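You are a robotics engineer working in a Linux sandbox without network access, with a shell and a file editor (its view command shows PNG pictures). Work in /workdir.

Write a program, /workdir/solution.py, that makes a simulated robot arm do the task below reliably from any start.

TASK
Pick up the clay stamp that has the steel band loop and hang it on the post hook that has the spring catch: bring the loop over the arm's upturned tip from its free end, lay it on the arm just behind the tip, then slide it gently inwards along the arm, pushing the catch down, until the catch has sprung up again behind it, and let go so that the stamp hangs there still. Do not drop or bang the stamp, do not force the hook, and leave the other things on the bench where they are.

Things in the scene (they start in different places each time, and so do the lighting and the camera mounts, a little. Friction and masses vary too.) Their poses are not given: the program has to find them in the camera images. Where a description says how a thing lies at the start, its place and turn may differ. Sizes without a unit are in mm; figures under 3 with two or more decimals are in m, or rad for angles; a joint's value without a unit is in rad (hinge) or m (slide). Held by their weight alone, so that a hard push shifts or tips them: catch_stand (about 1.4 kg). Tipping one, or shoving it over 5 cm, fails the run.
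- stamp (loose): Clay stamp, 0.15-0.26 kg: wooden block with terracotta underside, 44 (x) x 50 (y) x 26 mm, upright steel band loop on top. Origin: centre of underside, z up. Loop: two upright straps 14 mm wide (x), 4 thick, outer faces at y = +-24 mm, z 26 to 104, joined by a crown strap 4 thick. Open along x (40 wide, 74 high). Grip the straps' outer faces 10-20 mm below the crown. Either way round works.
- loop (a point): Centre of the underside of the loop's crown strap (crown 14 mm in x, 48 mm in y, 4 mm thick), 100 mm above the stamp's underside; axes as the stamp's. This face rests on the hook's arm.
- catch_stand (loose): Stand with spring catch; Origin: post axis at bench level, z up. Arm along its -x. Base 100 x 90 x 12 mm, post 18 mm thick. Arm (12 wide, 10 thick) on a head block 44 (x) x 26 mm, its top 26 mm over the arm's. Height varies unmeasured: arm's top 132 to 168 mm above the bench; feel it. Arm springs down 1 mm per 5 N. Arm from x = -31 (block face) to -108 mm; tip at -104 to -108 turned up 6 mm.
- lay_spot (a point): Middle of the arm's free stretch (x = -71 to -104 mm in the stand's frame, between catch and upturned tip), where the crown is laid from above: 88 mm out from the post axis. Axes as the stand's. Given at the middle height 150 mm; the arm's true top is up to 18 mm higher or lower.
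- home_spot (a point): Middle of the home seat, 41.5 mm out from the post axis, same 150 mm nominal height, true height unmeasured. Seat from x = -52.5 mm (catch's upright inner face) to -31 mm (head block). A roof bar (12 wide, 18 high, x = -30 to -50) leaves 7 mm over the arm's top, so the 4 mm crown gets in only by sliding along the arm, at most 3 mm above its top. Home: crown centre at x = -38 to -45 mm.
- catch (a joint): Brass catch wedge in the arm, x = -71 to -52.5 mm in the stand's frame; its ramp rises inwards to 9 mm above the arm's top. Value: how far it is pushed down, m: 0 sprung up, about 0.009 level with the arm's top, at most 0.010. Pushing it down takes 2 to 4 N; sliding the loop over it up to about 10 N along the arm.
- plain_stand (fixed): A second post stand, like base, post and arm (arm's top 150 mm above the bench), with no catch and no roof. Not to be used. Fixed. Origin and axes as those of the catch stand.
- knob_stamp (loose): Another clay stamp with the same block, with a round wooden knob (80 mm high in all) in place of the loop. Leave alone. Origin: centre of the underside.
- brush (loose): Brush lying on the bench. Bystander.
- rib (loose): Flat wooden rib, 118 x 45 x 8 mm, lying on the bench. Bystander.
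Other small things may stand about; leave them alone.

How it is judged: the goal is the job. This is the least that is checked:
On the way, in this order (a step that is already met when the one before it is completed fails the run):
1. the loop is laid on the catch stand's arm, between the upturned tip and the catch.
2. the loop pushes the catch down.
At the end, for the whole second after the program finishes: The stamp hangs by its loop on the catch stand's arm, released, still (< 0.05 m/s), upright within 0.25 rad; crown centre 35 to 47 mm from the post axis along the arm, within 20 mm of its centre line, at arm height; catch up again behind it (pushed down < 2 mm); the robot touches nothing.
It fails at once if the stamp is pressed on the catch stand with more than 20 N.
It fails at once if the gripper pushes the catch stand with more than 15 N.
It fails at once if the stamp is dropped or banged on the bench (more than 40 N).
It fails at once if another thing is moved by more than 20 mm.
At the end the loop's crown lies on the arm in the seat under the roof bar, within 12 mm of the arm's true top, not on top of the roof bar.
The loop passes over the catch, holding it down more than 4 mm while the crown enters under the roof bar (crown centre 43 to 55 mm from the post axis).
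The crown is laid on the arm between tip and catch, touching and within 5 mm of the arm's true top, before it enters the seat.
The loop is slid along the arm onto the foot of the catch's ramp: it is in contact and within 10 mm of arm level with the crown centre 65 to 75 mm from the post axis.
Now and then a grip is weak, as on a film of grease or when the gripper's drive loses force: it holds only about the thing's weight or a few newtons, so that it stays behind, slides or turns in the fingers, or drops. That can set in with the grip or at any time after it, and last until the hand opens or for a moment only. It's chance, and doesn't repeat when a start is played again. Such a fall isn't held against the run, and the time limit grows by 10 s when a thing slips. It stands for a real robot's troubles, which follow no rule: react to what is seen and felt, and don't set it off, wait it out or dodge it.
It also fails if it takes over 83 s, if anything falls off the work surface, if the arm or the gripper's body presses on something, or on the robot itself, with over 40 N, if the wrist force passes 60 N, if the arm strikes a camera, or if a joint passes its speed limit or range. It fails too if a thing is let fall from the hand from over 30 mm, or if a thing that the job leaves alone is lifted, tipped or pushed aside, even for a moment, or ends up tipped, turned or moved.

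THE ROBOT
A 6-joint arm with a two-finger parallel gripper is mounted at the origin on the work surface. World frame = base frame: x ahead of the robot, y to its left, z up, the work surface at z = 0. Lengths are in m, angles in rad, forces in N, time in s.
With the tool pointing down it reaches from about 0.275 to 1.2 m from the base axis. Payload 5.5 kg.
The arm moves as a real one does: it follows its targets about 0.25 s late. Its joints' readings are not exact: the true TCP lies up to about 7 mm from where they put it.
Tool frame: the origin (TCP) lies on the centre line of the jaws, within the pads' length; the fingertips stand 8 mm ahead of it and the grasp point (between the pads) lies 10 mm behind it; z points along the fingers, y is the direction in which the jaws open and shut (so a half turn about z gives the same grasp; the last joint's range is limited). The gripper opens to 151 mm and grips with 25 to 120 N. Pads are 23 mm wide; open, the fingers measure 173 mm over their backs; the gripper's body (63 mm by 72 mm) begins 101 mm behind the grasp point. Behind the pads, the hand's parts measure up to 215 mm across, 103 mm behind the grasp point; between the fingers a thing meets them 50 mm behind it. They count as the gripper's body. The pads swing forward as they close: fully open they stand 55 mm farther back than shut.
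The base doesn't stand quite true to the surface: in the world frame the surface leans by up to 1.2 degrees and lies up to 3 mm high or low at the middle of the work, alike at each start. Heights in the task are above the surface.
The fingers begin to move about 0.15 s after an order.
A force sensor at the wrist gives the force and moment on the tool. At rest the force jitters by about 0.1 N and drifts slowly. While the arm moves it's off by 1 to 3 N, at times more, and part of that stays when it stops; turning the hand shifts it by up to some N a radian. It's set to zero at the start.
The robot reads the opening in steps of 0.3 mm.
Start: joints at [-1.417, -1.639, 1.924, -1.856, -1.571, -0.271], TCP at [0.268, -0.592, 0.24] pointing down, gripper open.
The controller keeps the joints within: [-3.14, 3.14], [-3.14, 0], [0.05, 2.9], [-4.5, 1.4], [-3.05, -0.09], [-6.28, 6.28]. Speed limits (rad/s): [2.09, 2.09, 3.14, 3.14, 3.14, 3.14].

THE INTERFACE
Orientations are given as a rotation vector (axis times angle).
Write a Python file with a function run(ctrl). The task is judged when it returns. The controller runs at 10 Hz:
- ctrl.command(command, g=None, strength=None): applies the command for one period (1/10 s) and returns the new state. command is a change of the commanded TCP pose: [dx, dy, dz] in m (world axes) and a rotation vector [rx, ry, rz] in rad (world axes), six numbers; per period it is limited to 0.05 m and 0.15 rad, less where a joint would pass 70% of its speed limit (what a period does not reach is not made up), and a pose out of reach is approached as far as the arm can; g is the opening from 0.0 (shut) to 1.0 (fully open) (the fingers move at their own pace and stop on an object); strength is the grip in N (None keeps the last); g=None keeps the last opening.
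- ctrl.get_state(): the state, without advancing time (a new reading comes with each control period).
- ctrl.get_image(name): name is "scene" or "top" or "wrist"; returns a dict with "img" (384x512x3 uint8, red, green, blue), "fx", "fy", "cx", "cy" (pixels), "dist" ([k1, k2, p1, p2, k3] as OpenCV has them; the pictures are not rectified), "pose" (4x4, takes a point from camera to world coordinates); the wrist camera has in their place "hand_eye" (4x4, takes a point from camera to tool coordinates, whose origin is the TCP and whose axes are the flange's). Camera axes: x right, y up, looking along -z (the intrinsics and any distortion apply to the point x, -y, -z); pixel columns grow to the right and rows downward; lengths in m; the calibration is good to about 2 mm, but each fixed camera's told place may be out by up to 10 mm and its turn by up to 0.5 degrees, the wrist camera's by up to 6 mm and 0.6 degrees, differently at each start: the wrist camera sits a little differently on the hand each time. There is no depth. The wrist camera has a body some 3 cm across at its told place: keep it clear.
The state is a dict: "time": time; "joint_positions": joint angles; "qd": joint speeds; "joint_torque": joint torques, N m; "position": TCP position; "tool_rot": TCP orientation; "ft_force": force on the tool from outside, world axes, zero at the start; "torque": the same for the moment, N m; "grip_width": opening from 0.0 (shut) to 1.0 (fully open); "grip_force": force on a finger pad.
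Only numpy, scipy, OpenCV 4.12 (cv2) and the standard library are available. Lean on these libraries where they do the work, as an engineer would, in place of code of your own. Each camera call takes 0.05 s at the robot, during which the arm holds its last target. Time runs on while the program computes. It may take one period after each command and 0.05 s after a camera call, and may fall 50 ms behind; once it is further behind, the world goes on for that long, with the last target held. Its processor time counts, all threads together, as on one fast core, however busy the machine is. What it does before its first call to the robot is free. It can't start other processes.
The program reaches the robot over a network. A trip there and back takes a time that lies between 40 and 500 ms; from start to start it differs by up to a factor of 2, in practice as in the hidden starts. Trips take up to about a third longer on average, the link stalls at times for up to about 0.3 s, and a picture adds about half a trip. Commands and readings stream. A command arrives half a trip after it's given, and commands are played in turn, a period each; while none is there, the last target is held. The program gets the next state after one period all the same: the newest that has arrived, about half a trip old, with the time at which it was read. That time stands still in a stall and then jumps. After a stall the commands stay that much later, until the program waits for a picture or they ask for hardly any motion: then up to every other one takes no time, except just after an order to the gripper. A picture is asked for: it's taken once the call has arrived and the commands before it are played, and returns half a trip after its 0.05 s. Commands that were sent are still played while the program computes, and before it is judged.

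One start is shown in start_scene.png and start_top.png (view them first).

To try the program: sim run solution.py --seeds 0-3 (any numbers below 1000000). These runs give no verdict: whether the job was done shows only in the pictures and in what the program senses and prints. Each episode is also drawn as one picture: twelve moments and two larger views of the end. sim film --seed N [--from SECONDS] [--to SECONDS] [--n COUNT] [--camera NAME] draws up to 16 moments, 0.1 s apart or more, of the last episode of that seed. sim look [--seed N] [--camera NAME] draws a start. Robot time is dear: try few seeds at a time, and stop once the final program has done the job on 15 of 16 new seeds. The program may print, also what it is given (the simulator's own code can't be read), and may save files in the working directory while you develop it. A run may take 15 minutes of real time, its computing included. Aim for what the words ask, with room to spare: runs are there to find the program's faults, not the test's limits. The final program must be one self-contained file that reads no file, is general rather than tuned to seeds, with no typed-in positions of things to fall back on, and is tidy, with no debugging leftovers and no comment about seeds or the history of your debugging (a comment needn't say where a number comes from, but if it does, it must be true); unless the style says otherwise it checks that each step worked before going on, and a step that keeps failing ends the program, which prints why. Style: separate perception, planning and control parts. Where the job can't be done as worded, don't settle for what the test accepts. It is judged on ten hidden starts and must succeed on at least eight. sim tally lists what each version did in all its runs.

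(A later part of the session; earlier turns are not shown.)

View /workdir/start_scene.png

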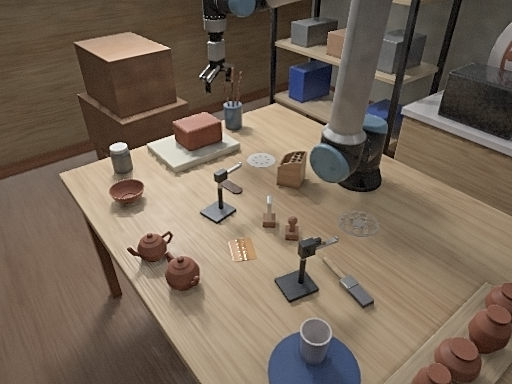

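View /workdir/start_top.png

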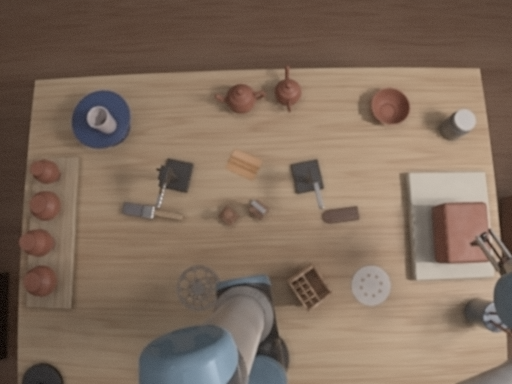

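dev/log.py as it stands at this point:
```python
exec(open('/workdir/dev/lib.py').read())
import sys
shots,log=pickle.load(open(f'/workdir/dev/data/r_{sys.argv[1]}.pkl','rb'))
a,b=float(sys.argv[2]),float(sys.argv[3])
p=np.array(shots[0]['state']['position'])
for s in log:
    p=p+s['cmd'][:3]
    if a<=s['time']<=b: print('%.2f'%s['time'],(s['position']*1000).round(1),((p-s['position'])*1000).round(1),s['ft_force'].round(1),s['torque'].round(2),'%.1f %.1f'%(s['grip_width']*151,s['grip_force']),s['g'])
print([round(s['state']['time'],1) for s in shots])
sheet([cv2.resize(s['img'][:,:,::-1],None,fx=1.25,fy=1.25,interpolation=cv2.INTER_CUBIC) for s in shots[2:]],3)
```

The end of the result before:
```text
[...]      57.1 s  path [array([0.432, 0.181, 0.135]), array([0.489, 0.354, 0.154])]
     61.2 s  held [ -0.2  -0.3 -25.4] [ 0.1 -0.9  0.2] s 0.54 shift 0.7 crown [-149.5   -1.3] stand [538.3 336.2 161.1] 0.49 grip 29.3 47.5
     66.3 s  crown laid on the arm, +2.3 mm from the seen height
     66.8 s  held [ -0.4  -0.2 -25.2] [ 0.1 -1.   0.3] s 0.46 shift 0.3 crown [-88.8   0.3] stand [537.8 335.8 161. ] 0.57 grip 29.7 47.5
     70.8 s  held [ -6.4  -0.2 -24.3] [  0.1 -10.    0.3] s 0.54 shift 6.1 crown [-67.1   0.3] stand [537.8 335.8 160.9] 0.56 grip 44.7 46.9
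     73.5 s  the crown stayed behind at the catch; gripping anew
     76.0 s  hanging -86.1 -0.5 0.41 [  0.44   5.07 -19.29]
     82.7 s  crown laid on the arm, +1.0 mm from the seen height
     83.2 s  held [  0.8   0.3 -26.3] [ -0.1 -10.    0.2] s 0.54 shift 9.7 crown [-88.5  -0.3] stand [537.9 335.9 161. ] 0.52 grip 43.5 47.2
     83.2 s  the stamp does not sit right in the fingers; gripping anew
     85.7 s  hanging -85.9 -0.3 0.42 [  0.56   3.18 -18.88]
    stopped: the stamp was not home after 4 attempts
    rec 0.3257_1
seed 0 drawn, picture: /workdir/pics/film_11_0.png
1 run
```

```bash
cd /workdir; python3 dev/log.py 0.3257_1 15 18.3; python3 dev/log.py 0.3257_1 54 57;  python3 dev/log.py 0.3257_1 63.5 83.5 | cut -c1-110
cat > dev/shots.py <<'E'
exec(open('/workdir/dev/lib.py').read())
import sys
shots,log=pickle.load(open(f'/workdir/dev/data/r_{sys.argv[1]}.pkl','rb'))
ims=[]
for t in sys.argv[2:]:
    s=min(shots,key=lambda s:abs(s['state']['time']-float(t)))
    im=cv2.resize(s['img'][90:270,200:360,::-1],None,fx=4,fy=4,interpolation=cv2.INTER_CUBIC); cv2.putText(im,t,(5,25),0,1,(0,255,255),2); ims.append(im)
sheet(ims,3)
E
python3 dev/shots.py 0.3257_1 18 37.6 56.9 61 66.7 70.7 75.8 83 85.6
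```

View /workdir/dev/v.png

```text
15.01 [459.   87.4 103.8] [ -0.1   0.  -19.3] [-0.4 -0.3 -0.2] [ 0.02 -0.01  0.01] 65.9 0.0 None
15.13 [459.   87.4  98.3] [ -0.1   0.  -17.8] [-1.3  0.3  0.1] [ 0.02 -0.01 -0.  ] 65.9 0.0 None
15.22 [459.   87.4  94. ] [ -0.1   0.  -16.1] [0.1 0.3 0.2] [ 0.01 -0.01 -0.01] 65.9 0.0 None
15.33 [459.   87.4  88.9] [ -0.1   0.  -12. ] [-0.4  0.2 -0.8] [ 0.02 -0.02 -0.01] 65.9 0.0 None
15.43 [458.9  87.4  84.7] [-0.   0.  -7.7] [ 0.2 -0.2 -0.4] [ 0.01 -0.01 -0.01] 65.9 0.0 None
15.53 [458.9  87.4  81.6] [-0.  -0.  -4.7] [-0.3 -0.2 -0.5] [ 0.02 -0.01  0.  ] 65.9 0.0 None
15.62 [458.9  87.4  79.5] [ 0.  -0.  -2.6] [ 0.9 -0.2  0.1] [ 0.01 -0.03  0.  ] 65.9 0.0 0.25165562913907286
15.73 [458.9  87.4  78. ] [ 0.  -0.  -1.1] [ 0.9  0.3 -0.1] [ 0.02 -0.04  0.  ] 65.9 0.0 None
15.82 [458.9  87.4  77.5] [ 0.  -0.  -0.1] [ 0.4  0.3 -0.3] [ 0.02 -0.03 -0.01] 65.9 0.0 None
15.93 [458.9  87.4  77.2] [ 0.  -0.   0.2] [ 0.3  0.4 -0.6] [ 0.03 -0.02  0.01] 53.1 0.0 None
16.03 [459.2  87.3  77.4] [-0.3  0.1  0. ] [0.4 0.  2.9] [-0.07  0.1   0.01] 46.9 42.2 None
16.11 [459.2  87.3  77.4] [-0.3  0.1 -0. ] [1.1 0.  0.9] [-0.1  -0.41  0.  ] 46.9 41.9 None
16.22 [459.1  87.3  77.5] [-0.2  0.1 -0. ] [0.8 0.2 0.3] [-0.04 -0.29  0.01] 46.9 41.9 None
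16.32 [459.1  87.4  77.5] [-0.1  0.   0.9] [ 0.7  0.3 -0. ] [-0.02 -0.26  0.01] 46.9 41.9 None
16.40 [459.   87.4  77.5] [-0.1  0.   3.5] [ 0.5  0.1 -0.2] [-0.03 -0.23  0.01] 46.9 41.9 None
16.53 [458.9  87.4  77.5] [0.1 0.  7.2] [-0.1  0.4 -2.2] [ 0.02 -0.    0.01] 46.9 41.7 None
16.62 [458.7  87.4  78. ] [ 0.2 -0.  11.5] [ 0.   0.4 -2.7] [ 0.01 -0.    0.01] 46.9 41.7 None
16.73 [458.7  87.4  79.7] [ 0.2 -0.  15. ] [-0.   0.8 -2.4] [ 0.02 -0.01  0.01] 46.9 41.7 None
16.82 [458.7  87.4  82.2] [ 0.2 -0.  18. ] [ 0.4  0.5 -2.3] [ 0.01 -0.02 -0.01] 46.9 41.7 None
16.93 [458.7  87.4  85.8] [ 0.2 -0.1 19.6] [ 0.7 -0.4 -2.7] [-0.   -0.02  0.  ] 46.9 41.7 None
17.01 [458.7  87.4  89.5] [ 0.2 -0.  20.7] [ 0.3 -0.9 -2.2] [-0.01 -0.01 -0.01] 46.9 41.7 None
17.12 [458.8  87.4  94.7] [ 0.1 -0.  19.2] [ 0.1  0.5 -1.3] [ 0.01 -0.01  0.  ] 46.9 41.7 None
17.23 [458.8  87.4 100.6] [ 0.1 -0.  15.9] [ 0.2 -0.5 -2.3] [ 0.01 -0.   -0.  ] 46.9 41.7 None
17.32 [458.8  87.4 104.6] [ 0.1 -0.  12.8] [-0.3 -0.  -2.3] [ 0.01 -0.   -0.  ] 46.9 41.7 None
17.42 [458.8  87.4 109. ] [ 0.1 -0.   8.4] [-0.3 -0.2 -3. ] [-0.01 -0.01 -0.  ] 46.9 41.7 None
17.51 [458.8  87.4 112.2] [ 0.1 -0.   5.2] [-0.1 -0.4 -3. ] [-0.01 -0.   -0.01] 46.9 41.7 None
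17.62 [458.8  87.4 114.9] [ 0.1 -0.   2.6] [-0.2  0.3 -3.1] [ 0.01  0.01 -0.  ] 46.9 41.7 None
17.73 [458.8  87.4 116.1] [ 0.1 -0.   1.3] [-0.7  0.1 -2.7] [0.02 0.01 0.  ] 46.9 41.7 None
[0.2, 0.5, 4.0, 6.1, 6.4, 8.0, 10.6, 13.4, 18.0, 26.2, 26.5, 29.7, 29.9, 32.8, 37.5, 45.6, 45.9, 49.0, 49.3, 52.2, 56.8, 61.0, 66.6, 70.6, 75.8, 83.0, 85.6]
54.02 [454.7  87.4  92.5] [ -0.1   0.  -15.7] [0.1 0.2 0.5] [ 0.02 -0.01 -0.  ] 65.9 0.0 None
54.12 [454.7  87.4  87.8] [ -0.1   0.  -12. ] [ 0.7 -0.9  0.7] [ 0.02 -0.03 -0.01] 65.9 0.0 None
54.22 [454.7  87.5  83.6] [-0.  -0.  -7.7] [ 0.1 -0.1 -0.3] [ 0.02 -0.02  0.  ] 65.9 0.0 None
54.33 [454.7  87.4  80.1] [-0.  -0.  -4.3] [-0.3  0.3 -0.3] [ 0.03 -0.    0.  ] 65.9 0.0 None
54.42 [454.6  87.5  78. ] [ 0.  -0.  -2.2] [0.4 0.7 0.1] [ 0.03 -0.02  0.01] 65.9 0.0 0.25165562913907286
54.52 [454.6  87.4  76.9] [ 0.   0.  -1.1] [-0.1  0.5 -0.1] [ 0.03 -0.02  0.01] 65.9 0.0 None
54.62 [454.6  87.4  76.3] [0. 0. 0.] [0.  0.1 0.2] [ 0.02 -0.02  0.  ] 65.9 0.0 None
54.72 [454.7  87.4  76.1] [0.  0.  0.2] [-0.   0.4 -0. ] [ 0.03 -0.03  0.01] 54.5 0.0 None
54.82 [455.   87.4  76.3] [-0.4  0.1  0. ] [ 0.4 -0.   4.6] [-0.07 -0.1   0.01] 47.2 42.3 None
54.92 [455.   87.4  76.3] [-0.3  0.1 -0. ] [0.8 0.2 1.1] [-0.05 -0.36  0.  ] 47.2 42.1 None
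55.01 [454.8  87.4  76.3] [-0.2  0.  -0. ] [0.4 0.1 0.4] [-0.04 -0.23  0.  ] 47.2 42.6 None
55.10 [454.8  87.4  76.3] [-0.1  0.   0.9] [-0.1  0.  -0.6] [-0.04 -0.04  0.01] 47.2 35.2 None
55.22 [454.7  87.4  76.3] [-0.   0.   3.5] [ 0.2  0.1 -0.6] [-0.05 -0.16  0.01] 47.5 29.4 None
55.32 [454.6  87.5  76.4] [ 0.  -0.   7.3] [-0.   0.1 -1.6] [-0.01 -0.04  0.01] 47.5 29.3 None
55.41 [454.4  87.5  76.7] [ 0.2 -0.  11.6] [-0.   0.2 -2.1] [0.02 0.   0.01] 47.5 29.3 None
55.51 [454.4  87.5  78.1] [ 0.2 -0.  15.5] [ 0.2 -0.1 -1.9] [ 0.02 -0.   -0.01] 47.5 29.3 None
55.58 [454.4  87.5  79.9] [ 0.2 -0.1 19.2] [-0.2  0.1 -2.8] [ 0.02 -0.   -0.  ] 47.5 29.3 None
55.72 [454.5  87.5  84.4] [ 0.2 -0.  19.9] [ 0.3 -0.5 -2.4] [-0.   -0.01 -0.  ] 47.5 29.3 None
55.83 [454.5  87.5  89.1] [ 0.2 -0.  19.9] [-0.   0.8 -2.6] [ 0.01 -0.   -0.01] 47.5 29.3 None
55.92 [454.5  87.5  94. ] [ 0.1 -0.  18.8] [-0.2 -0.2 -3. ] [ 0.01  0.   -0.  ] 47.5 29.3 None
56.02 [454.6  87.4  98.7] [ 0.1 -0.  16.7] [ 0.4 -0.1 -2. ] [ 0. -0. -0.] 47.5 29.3 None
56.12 [454.6  87.5 103.5] [ 0.1 -0.  12.8] [-0.1 -0.  -2.3] [ 0.01  0.   -0.  ] 47.5 29.3 None
56.22 [454.6  87.4 107.9] [ 0.1 -0.   8.4] [-0.3 -0.4 -2.9] [ 0.  0. -0.] 47.5 29.3 None
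56.32 [454.6  87.5 111.3] [ 0.1 -0.   5. ] [ 0.1  0.3 -2.8] [ 0.01 -0.01  0.  ] 47.5 29.3 None
56.40 [454.6  87.5 113.4] [ 0.1 -0.   3. ] [ 0.3 -0.1 -2.1] [ 0.02 -0.01 -0.  ] 47.5 29.3 None
56.51 [454.6  87.5 114.9] [ 0.1 -0.   1.5] [ 0.4 -0.3 -1.9] [ 0.01 -0.02  0.  ] 47.5 29.3 None
[0.2, 0.5, 4.0, 6.1, 6.4, 8.0, 10.6, 13.4, 18.0, 26.2, 26.5, 29.7, 29.9, 32.8, 37.5, 45.6, 45.9, 49.0, 49.3, 52.2, 56.8, 61.0, 66.6, 70.6, 75.8, 83.0, 85.6]
63.53 [537.3 336.2 153.1] [ 0.8 -0.2 -6.4] [-0.9  0.1 -1.9] [-0.   -0.06  0.01] 47.5 29.3 None
63.62 [537.6 336.1 152.4] [ 0.4 -0.1 -7.8] [-0.6 -0.1 -2.2] [-0.   -0.05  0.01] 47.5 29.3 None
63.73 [537.8 336.  151.2] [ 0.2 -0.  -8.4] [-0.2  0.  -2.5] [-0.   -0.05  0.  ] 47.5 29.3 None
63.83 [537.9 336.  149.6] [ 0.2  0.  -8.4] [-0.6  0.4 -2.5] [ 0.01 -0.05  0.  ] 47.5 29.3 None
63.92 [537.9 335.9 148.1] [ 0.1  0.  -8. ] [-0.7  0.2 -2.1] [-0.   -0.05 -0.  ] 47.5 29.3 None
64.03 [537.9 335.9 145.9] [ 0.1  0.  -6.1] [-0.5  0.5 -1.8] [ 0.01 -0.06  0.  ] 47.5 29.3 None
64.13 [537.9 336.  144. ] [ 0.1  0.  -4.3] [-0.8  0.8 -1.8] [ 0.01 -0.05  0.  ] 47.5 29.3 None
64.24 [537.9 335.9 142.3] [ 0.2  0.1 -2.5] [-1.   0.2 -1.7] [ 0.   -0.05  0.01] 47.5 29.3 None
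64.33 [537.9 335.9 141.1] [ 0.2  0.1 -1.4] [-1.2 -0.4 -1.3] [ 0.   -0.05  0.01] 47.5 29.3 None
64.43 [537.9 335.9 140.4] [ 0.2  0.1 -0.6] [-0.5 -0.1 -1.2] [ 0.   -0.04  0.01] 47.5 29.3 None
64.54 [537.9 335.9 139.9] [ 0.2  0.1 -0.2] [-0.9  0.  -1.2] [ 0.   -0.05  0.01] 47.5 29.3 None
64.63 [537.9 335.9 139.7] [0.2 0.1 0. ] [-0.7 -0.1 -1.6] [ 0.   -0.05  0.01] 47.5 29.3 None
64.70 [537.9 335.9 139.6] [0.2 0.  0.1] [-0.6 -0.1 -1.5] [ 0.01 -0.05  0.  ] 47.5 29.3 None
64.83 [537.9 335.9 139.6] [0.2 0.  0.2] [-0.6 -0.  -1.6] [ 0.01 -0.05  0.  ] 47.5 29.3 None
64.93 [537.9 335.9 139.6] [ 0.2  0.  -0.2] [-0.6 -0.1 -1.6] [ 0.01 -0.05 -0.  ] 47.5 29.3 None
65.03 [537.9 335.9 139.5] [ 0.2  0.1 -0.5] [-0.7 -0.  -1.6] [ 0.   -0.05  0.  ] 47.5 29.3 None
65.13 [537.9 335.9 139.5] [ 0.2  0.1 -0.8] [-0.8 -0.1 -1.5] [-0.01 -0.05  0.  ] 47.5 29.3 None
65.23 [537.9 335.9 139.3] [ 0.2  0.  -1. ] [-0.8 -0.1 -1.8] [ 0.   -0.05 -0.  ] 47.5 29.3 None
65.33 [537.9 335.9 139.1] [ 0.2  0.  -1.1] [-0.7 -0.1 -1.5] [ 0.01 -0.05 -0.  ] 47.5 29.3 None
65.43 [537.9 335.9 138.8] [ 0.2  0.  -1.1] [-0.6  0.1 -1.9] [ 0.01 -0.05  0.01] 47.5 29.3 None
65.53 [537.9 336.  138.5] [ 0.1  0.  -1.1] [-0.6  0.1 -0.6] [-0.01  0.02  0.01] 47.5 29.3 None
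65.57 [537.9 336.  138.4] [ 0.1  0.  -1.3] [-0.9  0.  -0.1] [-0.01  0.04  0.  ] 47.5 29.3 None
65.57 [537.9 336.  138.4] [ 0.1  0.  -1.4] [-0.9  0.  -0.1] [-0.01  0.04  0.  ] 47.5 29.3 None
65.83 [538.1 336.  137.8] [-0.  -0.  -0.8] [-1.1 -0.3  2.2] [-0.06  0.19  0.01] 47.5 29.6 None
65.93 [538.1 336.  137.7] [-0.1 -0.  -0.6] [-1.3 -0.2  2.6] [-0.08  0.23 -0.  ] 47.5 29.6 None
66.03 [538.2 336.  137.5] [-0.1 -0.   0.5] [-1.3 -0.4  2.9] [-0.09  0.26  0.01] 47.5 29.7 None
66.13 [538.2 336.  137.4] [-0.1 -0.   0.6] [-1.1 -0.4  2.9] [-0.14  0.18  0.01] 47.5 29.9 None
66.24 [538.2 336.  137.4] [-0.2 -0.   0.6] [-1.  -0.6  2.9] [-0.13  0.15  0.01] 47.5 29.9 None
66.33 [538.2 336.  137.6] [-0.1 -0.   0.4] [-0.5 -0.3  1.9] [-0.09  0.    0.  ] 47.5 29.9 None
66.94 [538.1 336.  138. ] [ 0.8 -0.3 -0. ] [ 0.  -0.1  0.2] [ 0.01 -0.18  0.01] 47.5 29.7 None
67.02 [538.1 336.  138. ] [ 1.6 -0.6 -0. ] [-0.1 -0.1  0.1] [ 0.02 -0.19  0.  ] 47.5 29.7 None
67.12 [538.2 336.  138. ] [ 2.4 -0.9 -0. ] [-0.5  0.1  0.2] [ 0.09  0.08 -0.  ] 47.5 29.7 None
67.22 [538.5 335.8 138. ] [ 3.  -1.1 -0. ] [-0.7  0.1  0.7] [ 0.05  0.09 -0.  ] 47.5 29.7 None
67.34 [539.1 335.6 138. ] [ 3.2 -1.1  0. ] [-1.  -0.   0.5] [0.04 0.1  0.01] 47.5 29.7 None
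67.41 [539.6 335.5 138. ] [ 3.6 -1.3 -0. ] [-0.9  0.1  0.6] [0.05 0.1  0.01] 47.5 29.7 None
67.54 [540.6 335.1 138. ] [ 3.4 -1.2 -0. ] [-1.2  0.1  0.1] [0.04 0.1  0.  ] 47.5 29.7 None
67.64 [541.4 334.8 138. ] [ 3.4 -1.2  0. ] [-0.9  0.1  0.3] [ 0.04  0.1  -0.  ] 47.5 29.7 None
67.74 [542.2 334.5 138. ] [ 3.4 -1.2 -0. ] [-0.7 -0.1  0.3] [ 0.04  0.08 -0.  ] 47.5 29.7 None
67.81 [542.8 334.3 138. ] [ 3.7 -1.3  0. ] [-0.5  0.  -0.1] [0.05 0.08 0.  ] 47.5 29.7 None
67.94 [543.9 333.9 138. ] [ 3.5 -1.2 -0. ] [-1.  -0.3  0.5] [0.05 0.08 0.01] 47.5 29.7 None
68.04 [544.7 333.6 138. ] [ 3.5 -1.2  0. ] [-1.1  0.3  0.3] [0.05 0.1  0.01] 47.5 29.7 None
68.13 [545.5 333.3 138. ] [ 3.6 -1.2  0. ] [-1.2 -0.   0.2] [ 0.05  0.1  -0.  ] 47.5 29.7 None
68.21 [546.2 333.1 138. ] [ 3.7 -1.3  0. ] [-1.4  0.2  0.4] [0.05 0.1  0.  ] 47.5 29.5 None
68.35 [547.4 332.7 138. ] [ 3.4 -1.2  0. ] [-1.   0.1 -0.3] [0.04 0.09 0.  ] 47.5 29.3 None
68.43 [548.1 332.4 138. ] [ 3.5 -1.3 -0. ] [-0.7 -0.1 -0.1] [0.04 0.1  0.01] 47.5 29.3 None
68.53 [548.9 332.1 137.9] [ 3.6 -1.3  0.1] [-1.8  0.3  0.2] [0.17 0.45 0.  ] 47.5 29.4 None
68.63 [549.7 331.9 137.9] [ 3.7 -1.3  0. ] [-2.1  0.3  0.4] [0.2  0.53 0.  ] 47.5 29.3 None
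68.74 [550.6 331.6 137.9] [ 3.6 -1.3  0.1] [-2.   0.8  0.6] [0.22 0.58 0.01] 47.5 29.3 None
68.83 [551.3 331.3 137.9] [ 3.7 -1.3  0.1] [-2.8  1.   0.3] [0.22 0.61 0.  ] 47.5 29.3 None
68.94 [552.3 331.  137.9] [ 3.6 -1.3  0. ] [-2.9  0.8  0.6] [0.24 0.63 0.01] 47.5 29.3 None
69.03 [553.  330.7 137.9] [ 3.7 -1.3  0. ] [-2.7  0.9  0.6] [0.25 0.64 0.  ] 47.5 29.3 None
69.12 [553.8 330.4 137.9] [ 3.8 -1.3  0.1] [-2.8  0.7  0.5] [0.23 0.64 0.  ] 47.5 29.4 None
69.23 [554.7 330.1 137.9] [ 3.7 -1.3  0.1] [-2.7  0.6  0.6] [ 0.25  0.66 -0.  ] 47.5 29.4 None
69.34 [555.6 329.8 137.9] [ 3.6 -1.3  0.1] [-3.   0.8  0.8] [0.26 0.69 0.01] 47.5 29.4 None
69.44 [556.5 329.5 137.9] [ 3.6 -1.3  0.1] [-2.4  1.1  0.5] [0.27 0.69 0.  ] 47.5 29.4 None
69.54 [557.4 329.2 137.9] [ 3.6 -1.3  0. ] [-2.7  0.8  0.3] [ 0.24  0.69 -0.  ] 47.5 29.4 None
69.65 [558.2 328.9 137.9] [ 3.6 -1.3  0.1] [-2.5  0.6  0.6] [0.26 0.72 0.  ] 47.5 29.3 None
69.74 [559.  328.6 137.9] [ 3.6 -1.3  0.1] [-2.4  0.5  0.4] [0.28 0.74 0.  ] 47.5 29.3 None
69.83 [559.8 328.3 137.9] [ 3.7 -1.3  0. ] [-2.5  0.8  0.4] [0.28 0.72 0.  ] 47.5 29.4 None
69.95 [560.8 328.  137.9] [ 3.4 -1.2  0. ] [-2.3  1.2  0.8] [ 0.29  0.73 -0.  ] 47.5 29.3 None
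70.04 [561.6 327.7 137.9] [ 2.7 -1.   0.1] [-2.4  1.   0.7] [0.28 0.75 0.  ] 47.5 29.3 None
70.14 [562.4 327.4 137.9] [ 1.8 -0.7  0.1] [-2.3  1.2  0.5] [ 0.29  0.75 -0.  ] 47.5 29.3 None
70.24 [563.2 327.1 137.9] [ 1.1 -0.4  0. ] [-2.6  0.3  1.5] [0.28 0.77 0.01] 46.9 44.7 None
70.35 [563.6 327.  137.9] [ 0.6 -0.2  0.1] [-3.1  0.8  1. ] [ 0.29  0.8  -0.  ] 46.9 44.7 None
70.86 [564.  326.8 137.9] [-0.6  0.2  0.1] [-2.9  1.   1.5] [ 0.33  0.83 -0.  ] 46.9 44.7 None
70.96 [564.  326.8 137.9] [-1.5  0.5  0. ] [-2.8  0.9  1.5] [0.32 0.82 0.  ] 46.9 44.7 None
71.07 [563.9 326.9 137.9] [-2.2  0.7  0. ] [-1.7  0.8  1.3] [0.24 0.41 0.01] 46.9 44.8 None
71.14 [563.7 327.  137.9] [-2.8  0.9 -0. ] [-1.6  0.5  0.9] [0.13 0.27 0.  ] 46.9 44.8 None
71.25 [563.  327.2 137.9] [-3.  1.  0.] [-1.5  0.3  0.9] [0.13 0.28 0.  ] 46.9 44.8 None
71.35 [562.3 327.5 138. ] [-3.1  1.1 -0. ] [-1.4  0.8  0.9] [0.12 0.27 0.  ] 46.9 44.8 None
71.45 [561.5 327.7 138. ] [-3.2  1.1 -0. ] [-0.8  0.5  1.2] [ 0.11  0.25 -0.  ] 46.9 44.8 None
71.57 [560.5 328.1 138. ] [-3.1  1.1 -0. ] [-1.   0.1  0.8] [0.11 0.23 0.01] 46.9 44.8 None
71.66 [559.8 328.3 138. ] [-3.2  1.1 -0. ] [-1.2  0.3  0.8] [0.1  0.22 0.  ] 46.9 44.8 None
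71.76 [559.  328.6 138. ] [-3.2  1.1 -0. ] [-0.9  0.3  0.7] [0.09 0.2  0.  ] 46.9 44.8 None
71.86 [558.2 328.9 138. ] [-3.2  1.1 -0. ] [-0.9 -0.   0.7] [0.09 0.19 0.  ] 46.9 44.8 None
71.96 [557.4 329.2 138. ] [-3.3  1.2 -0. ] [-0.7  0.1  0.7] [ 0.08  0.16 -0.  ] 46.9 44.8 None
72.06 [556.6 329.5 138. ] [-3.4  1.1 -0. ] [-0.1 -0.4  0.5] [-0.01 -0.06 -0.  ] 46.9 44.8 None
72.16 [555.8 329.7 138. ] [-3.4  1.2 -0.1] [ 0.  -0.3  0.1] [-0.04 -0.16  0.01] 46.9 44.8 None
72.26 [555. 330. 138.] [-3.4  1.2 -0. ] [0.3 0.  0.4] [-0.03 -0.16 -0.01] 46.9 44.8 None
72.36 [554.1 330.3 138. ] [-3.4  1.2 -0. ] [ 0.2 -0.8 -0.3] [-0.04 -0.16 -0.  ] 46.9 44.8 None
72.47 [553.2 330.7 138. ] [-3.4  1.2 -0.1] [ 0.4 -0.1  0.1] [-0.02 -0.17  0.  ] 46.9 44.8 None
72.55 [552.5 330.9 138. ] [-3.5  1.2 -0. ] [0.5 0.  0.4] [-0.04 -0.17  0.  ] 46.9 44.8 None
72.66 [551.6 331.2 138. ] [-3.4  1.2 -0. ] [-0.1  0.   0.3] [-0.04 -0.16  0.  ] 46.9 44.8 None
72.74 [550.9 331.5 138. ] [-3.6  1.2 -0. ] [ 0.2 -0.3  0.2] [-0.04 -0.15  0.  ] 46.9 44.8 None
72.86 [549.9 331.8 138. ] [-3.4  1.2 -0. ] [-0.1 -0.1  0.5] [-0.03 -0.16  0.  ] 46.9 44.8 None
72.95 [549.1 332.1 138. ] [-3.5  1.2 -0. ] [-0.4  0.   0.1] [-0.03 -0.15  0.  ] 46.9 44.8 None
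73.05 [548.3 332.4 138.1] [-3.5  1.2 -0.1] [ 0.2 -0.4  0.2] [-0.04 -0.16  0.01] 46.9 44.8 None
73.16 [547.3 332.7 138. ] [-2.8  1.  -0. ] [-0.1  0.1  0.2] [-0.02 -0.16  0.  ] 46.9 44.8 None
73.25 [546.6 333.  138.1] [-2.1  0.7 -0. ] [-0.  -0.1  0.4] [-0.04 -0.16  0.  ] 46.9 44.8 None
73.35 [545.8 333.3 138.1] [-1.3  0.4 -0.1] [-0.4 -0.7  0.1] [-0.04 -0.14  0.  ] 46.9 44.8 None
73.47 [545.2 333.5 138.1] [-0.7  0.2 -0.1] [-0.3 -0.4  0.2] [-0.04 -0.14  0.  ] 46.9 44.8 None
73.55 [544.9 333.6 138.1] [-0.4  0.1 -0.1] [-0.3 -0.5  0.1] [-0.03 -0.14  0.01] 46.9 44.8 0.4635761589403974
73.65 [544.8 333.7 138.1] [-0.2  0.  -0.1] [-0.2 -0.3  0.3] [-0.03 -0.15  0.01] 46.9 44.8 None
73.74 [544.7 333.7 138.1] [-0.2  0.  -0.1] [-0.1 -0.2  0.3] [-0.05 -0.14  0.  ] 46.9 44.8 None
73.86 [544.6 333.7 138. ] [-0.  0.  0.] [-0.7 -0.1 -0.1] [ 0.   -0.03 -0.01] 58.7 0.0 None
73.94 [544.5 333.7 138. ] [-0.  0. -0.] [-0.6  0.  -0.1] [ 0.01 -0.05  0.01] 69.6 0.0 None
74.07 [544.5 333.7 138. ] [0.  0.  1.2] [-0.8 -0.1 -0.1] [ 0.01 -0.04  0.  ] 70.1 0.0 None
74.16 [544.5 333.7 138. ] [ 0.1 -0.   4.5] [-0.7 -0.1 -0.2] [ 0.01 -0.05  0.01] 70.1 0.0 None
74.26 [544.5 333.7 138.1] [ 0.2 -0.   9.3] [-0.7 -0.4 -0.4] [ 0.01 -0.04  0.  ] 70.1 0.0 None
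74.36 [544.5 333.7 138.8] [ 0.3 -0.  14.8] [-0.7 -0.4 -0.6] [ 0.01 -0.04  0.01] 70.1 0.0 None
74.38 [544.5 333.7 139.1] [ 0.4 -0.1 21.4] [-1.  -0.6 -0.5] [ 0.01 -0.04  0.01] 70.1 0.0 None
74.55 [544.6 333.6 143.6] [ 0.4 -0.1 24.4] [-1.   0.5  0.7] [ 0.02 -0.04  0.  ] 70.1 0.0 None
74.65 [544.7 333.7 147.7] [ 0.4 -0.1 27.7] [-0.1 -0.   0.5] [ 0.01 -0.06  0.  ] 70.1 0.0 None
74.76 [544.7 333.6 151.5] [ 0.4 -0.1 30.9] [-1.1  0.8 -0.7] [ 0.02 -0.04  0.01] 70.1 0.0 None
74.87 [544.8 333.6 156.7] [ 0.5 -0.1 31.9] [-0.4  0.1 -1.2] [ 0.02 -0.05 -0.  ] 70.1 0.0 None
74.96 [544.9 333.6 162.2] [ 0.4 -0.1 31.4] [-1.4  0.2 -1. ] [ 0.   -0.04  0.  ] 70.1 0.0 None
75.07 [545.1 333.6 169.4] [ 0.3 -0.1 27.4] [-1.1  0.  -0.7] [ 0.02 -0.05  0.  ] 70.1 0.0 None
75.17 [545.2 333.6 176.2] [ 0.2 -0.1 21.8] [-0.5 -0.1 -0.5] [ 0.01 -0.05  0.  ] 70.1 0.0 None
75.27 [545.3 333.6 182.6] [ 0.1 -0.1 15.4] [-0.7  0.6  0.1] [ 0.02 -0.05  0.  ] 70.1 0.0 None
75.33 [545.4 333.5 186.4] [ 0.  -0.1 11.6] [-0.9  0.4  0.1] [ 0.03 -0.03  0.  ] 70.1 0.0 None
75.42 [545.5 333.5 190.8] [-0.  -0.1  7.2] [-0.5  0.1  0.2] [ 0.01 -0.03  0.  ] 70.1 0.0 None
75.54 [545.5 333.5 194.6] [-0.1 -0.   3.4] [-0.3  0.3 -0.3] [ 0.01 -0.04  0.  ] 70.1 0.0 None
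76.13 [545.4 333.5 197.9] [-0.2  0.  -0.9] [-0.7  0.1 -0. ] [ 0.02 -0.05  0.01] 70.1 0.0 None
76.22 [545.5 333.4 198. ] [-0.7  0.2 -3.4] [-0.5  0.1  0.1] [ 0.02 -0.05  0.01] 70.1 0.0 None
76.33 [545.4 333.5 197.9] [-1.4  0.3 -6.9] [-0.4  0.5  0.2] [ 0.01 -0.04  0.01] 70.1 0.0 None
76.43 [545.3 333.5 197.1] [ -2.    0.5 -10.4] [-0.6  0.7  0.3] [ 0.02 -0.04  0.  ] 70.1 0.0 None
76.52 [545.  333.6 195.8] [ -2.7   0.6 -13.6] [-1.1  0.5 -0.1] [ 0.   -0.05  0.01] 70.1 0.0 None
76.59 [544.7 333.7 194. ] [ -3.2   0.7 -16. ] [-1.3  0.1  0.3] [ 0.01 -0.06  0.01] 70.1 0.0 None
76.72 [543.9 333.9 189.9] [ -3.1   0.7 -15.6] [-1.3 -0.3  0.5] [-0.   -0.09  0.  ] 70.1 0.0 None
76.83 [543.  334.  185.7] [ -2.7   0.6 -13.8] [-0.7  0.2  0.9] [-0.01 -0.14  0.  ] 70.1 0.0 None
76.93 [542.2 334.2 181.4] [ -2.1   0.5 -10.4] [-1.3  0.8 -0.5] [-0.04 -0.18  0.01] 70.1 0.0 None
77.03 [541.5 334.4 177.9] [-1.5  0.4 -8. ] [-0.5  0.5 -0.4] [-0.06 -0.2   0.01] 70.1 0.0 None
77.13 [540.9 334.5 174.7] [-1.1  0.4 -7.4] [-0.7  0.1 -0.3] [-0.08 -0.24 -0.  ] 70.1 0.0 None
77.23 [540.5 334.6 172.7] [-1.   0.4 -9.3] [-0.6  0.6  0.5] [-0.07 -0.25  0.01] 70.1 0.0 None
77.32 [540.3 334.7 171.3] [ -1.2   0.5 -12.6] [-1.1 -0.2  0.7] [-0.09 -0.24  0.01] 70.1 0.0 None
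77.42 [540.1 334.8 169.1] [ -1.4   0.6 -15.6] [-0.5 -0.3  0.7] [-0.08 -0.25  0.01] 70.1 0.0 None
77.53 [539.8 334.9 165.8] [ -1.5   0.6 -17.5] [-0.7  0.3  0.5] [-0.08 -0.25  0.01] 70.1 0.0 None
77.62 [539.4 335.1 161.9] [ -1.5   0.6 -18.3] [-1.1  0.3 -0. ] [-0.09 -0.25  0.01] 70.1 0.0 None
77.73 [539.1 335.3 157. ] [ -1.5   0.6 -17.3] [-0.8  0.2  0.1] [-0.09 -0.26  0.  ] 70.1 0.0 None
77.82 [538.7 335.4 153.1] [ -1.4   0.6 -16. ] [-0.6 -0.  -0. ] [-0.08 -0.25  0.01] 70.1 0.0 None
77.92 [538.3 335.5 148.5] [ -1.1   0.5 -12.4] [-0.5 -0.3 -0.4] [-0.09 -0.25  0.  ] 70.1 0.0 None
78.02 [538.  335.7 144.3] [-0.7  0.3 -8.2] [-0.8 -0.5  0.6] [-0.09 -0.26  0.01] 70.1 0.0 None
78.12 [537.6 335.8 140.6] [-0.4  0.2 -4.6] [-1.1  0.4  0.1] [-0.08 -0.24  0.01] 70.1 0.0 None
78.23 [537.4 335.9 138.3] [-0.2  0.1 -2.2] [-0.4  0.5  0.1] [-0.07 -0.26  0.01] 70.1 0.0 0.25165562913907286
78.33 [537.4 335.9 137.2] [-0.1  0.1 -1.1] [-0.3  0.  -0.2] [-0.08 -0.26  0.01] 70.1 0.0 None
78.43 [537.3 336.  136.6] [-0.  0. -0.] [-0.4  0.4  0.1] [-0.07 -0.26 -0.  ] 70.1 0.0 None
78.53 [537.3 336.  136.3] [-0.   0.   0.2] [-0.6  0.1 -0. ] [-0.08 -0.26  0.01] 57.0 0.0 None
78.62 [537.3 336.  136.3] [-0.1 -0.   0.3] [-1.1 -0.   1.3] [-0.07 -0.02  0.02] 47.2 43.5 None
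78.72 [537.3 336.  136.4] [-0.1  0.   0.1] [-0.8  0.2  0.9] [-0.14 -0.17  0.02] 47.2 43.6 None
78.83 [537.4 336.  136.5] [-0.1  0.   0.1] [-0.6  0.1  0.6] [-0.13 -0.24  0.02] 47.2 43.5 None
78.88 [537.3 336.  136.6] [-0.2  0.   0.1] [-0.5  0.1  0.4] [-0.13 -0.26  0.01] 47.2 43.5 None
78.88 [537.3 336.  136.6] [-0.5  0.2  0.3] [-0.5  0.1  0.4] [-0.13 -0.26  0.01] 47.2 43.5 None
78.88 [537.3 336.  136.6] [-1.   0.3  0.5] [-0.5  0.1  0.4] [-0.13 -0.26  0.01] 47.2 43.5 None
79.22 [537.3 336.  136.6] [-1.4  0.5  0.7] [-0.5  0.2  0.2] [-0.12 -0.31  0.01] 47.2 43.5 None
79.33 [537.3 336.  136.6] [-1.7  0.6  0.9] [-0.4  0.2  0. ] [-0.13 -0.35  0.02] 47.2 43.5 None
79.43 [537.1 336.1 136.7] [-1.6  0.6  0.9] [-0.3  0.1 -0.2] [-0.12 -0.35  0.01] 47.2 43.4 None
79.46 [537.  336.1 136.7] [-1.3  0.5  1.1] [-0.3  0.3 -0.3] [-0.12 -0.34  0.02] 47.2 43.4 None
79.61 [536.5 336.2 137. ] [-0.2  0.2  1.5] [-0.4  0.2 -1.1] [-0.11 -0.33  0.01] 47.2 43.4 None
79.72 [535.9 336.4 137.2] [ 1.  -0.1  2. ] [-0.6 -0.  -1.5] [-0.12 -0.3   0.01] 47.2 43.3 None
79.79 [535.7 336.4 137.3] [ 1.7 -0.3  2.5] [-0.6 -0.3 -1.5] [-0.12 -0.3   0.01] 47.2 43.3 None
79.93 [535.8 336.4 137.6] [ 1.9 -0.3  2.4] [-0.5  0.3 -1.8] [-0.12 -0.28  0.01] 47.2 43.3 None
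80.01 [536.  336.4 137.8] [ 1.7 -0.2  2.2] [-0.3 -0.1 -2.6] [-0.1  -0.24  0.01] 47.2 43.2 None
80.12 [536.4 336.3 138.3] [ 1.3 -0.1  1.6] [-0.3  0.2 -2.5] [-0.05 -0.16  0.  ] 47.2 43.2 None
80.23 [536.8 336.2 138.9] [ 0.8 -0.1  1.1] [-0.7 -0.1 -2.1] [ 0.   -0.03  0.01] 47.2 43.2 None
80.33 [537.1 336.2 139.3] [ 0.6 -0.1  0.7] [-1.1  0.3 -1.8] [0.02 0.01 0.  ] 47.2 43.2 None
80.42 [537.3 336.2 139.5] [ 0.4 -0.   0.5] [-0.3  0.1 -2.1] [0.03 0.02 0.  ] 47.2 43.2 None
80.52 [537.4 336.1 139.6] [0.3 0.  0.3] [-0.6 -0.1 -1.9] [0.03 0.02 0.  ] 47.2 43.2 None
80.63 [537.4 336.1 139.7] [0.2 0.  0.3] [-0.7  0.2 -2. ] [0.03 0.03 0.01] 47.2 43.2 None
80.72 [537.5 336.1 139.7] [0.2 0.  0.2] [-0.5  0.1 -2.1] [0.03 0.03 0.  ] 47.2 43.2 None
80.82 [537.5 336.1 139.8] [0.2 0.  0.2] [-0.5  0.3 -2.1] [ 0.04  0.04 -0.  ] 47.2 43.2 None
80.92 [537.5 336.1 139.7] [0.2 0.  0.2] [-0.5  0.2 -2.2] [0.04 0.03 0.  ] 47.2 43.2 None
81.03 [537.5 336.1 139.8] [ 0.2  0.  -0.2] [-0.4  0.2 -2.1] [0.03 0.03 0.01] 47.2 43.2 None
81.12 [537.5 336.1 139.8] [ 0.2  0.  -0.5] [-0.5  0.2 -2. ] [0.03 0.04 0.  ] 47.2 43.2 None
81.23 [537.5 336.1 139.7] [ 0.2  0.  -0.8] [-0.5  0.1 -2.1] [0.04 0.03 0.01] 47.2 43.2 None
81.31 [537.5 336.1 139.6] [ 0.2  0.  -1. ] [-0.4  0.2 -2.1] [0.04 0.03 0.  ] 47.2 43.2 None
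81.43 [537.5 336.1 139.2] [ 0.2  0.1 -1. ] [-0.5  0.4 -2. ] [0.04 0.03 0.01] 47.2 43.2 None
81.52 [537.5 336.1 139. ] [ 0.2  0.  -1.1] [-0.6  0.3 -2.2] [0.04 0.03 0.01] 47.2 43.2 None
81.61 [537.5 336.1 138.7] [ 0.1  0.1 -1.1] [-0.6  0.5 -1.8] [0.05 0.03 0.01] 47.2 43.2 None
81.67 [537.5 336.1 138.5] [ 0.2  0.1 -1.2] [-0.9  0.4 -1.5] [0.04 0.04 0.  ] 47.2 43.2 None
81.83 [537.5 336.1 137.9] [ 0.2  0.1 -0.8] [-0.7  0.5 -1.9] [0.05 0.04 0.01] 47.2 43.2 None
81.93 [537.5 336.1 137.7] [ 0.2  0.  -0.9] [-0.6  0.5 -1.6] [0.05 0.03 0.  ] 47.2 43.2 None
82.02 [537.5 336.1 137.5] [ 0.2  0.  -1.1] [-0.9  0.1 -1.2] [0.04 0.06 0.  ] 47.2 43.2 None
82.12 [537.5 336.1 137.3] [ 0.1  0.  -1.1] [-1.1 -0.  -0.5] [0.02 0.12 0.  ] 47.2 43.2 None
82.23 [537.6 336.1 136.9] [ 0.1  0.  -1.1] [-1.2  0.2  0.6] [0.   0.21 0.01] 47.2 43.4 None
82.33 [537.7 336.1 136.7] [ 0.   0.  -0.8] [-1.1  0.2  1.7] [-0.01  0.26  0.01] 47.2 43.5 None
82.43 [537.7 336.2 136.5] [-0.1 -0.   0.5] [-1.3  0.1  2.4] [-0.01  0.3   0.01] 47.2 43.6 None
82.53 [537.8 336.2 136.3] [-0.1 -0.   0.7] [-1.4 -0.1  3.2] [-0.02  0.37  0.01] 47.2 43.6 None
82.62 [537.8 336.2 136.3] [-0.1 -0.   0.6] [-1.2 -0.   2.8] [-0.01  0.31  0.  ] 47.2 43.7 None
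82.72 [537.8 336.2 136.6] [-0.1 -0.   0.4] [-1.1 -0.1  1.9] [-0.   0.2  0. ] 47.2 43.7 None
83.28 [537.7 336.2 137. ] [-0. -0. -0.] [-0.3  0.1  0.4] [ 0.07 -0.05 -0.  ] 47.2 43.5 0.4635761589403974
83.38 [537.7 336.2 137. ] [-0. -0. -0.] [-0.3  0.1  0.5] [ 0.08 -0.05  0.  ] 47.2 43.5 None
83.48 [537.7 336.2 137. ] [-0. -0. -0.] [-0.4  0.7  0.1] [ 0.14 -0.08  0.01] 48.6 1.6 None
[0.2, 0.5, 4.0, 6.1, 6.4, 8.0, 10.6, 13.4, 18.0, 26.2, 26.5, 29.7, 29.9, 32.8, 37.5, 45.6, 45.9, 49.0, 49.3, 5
```

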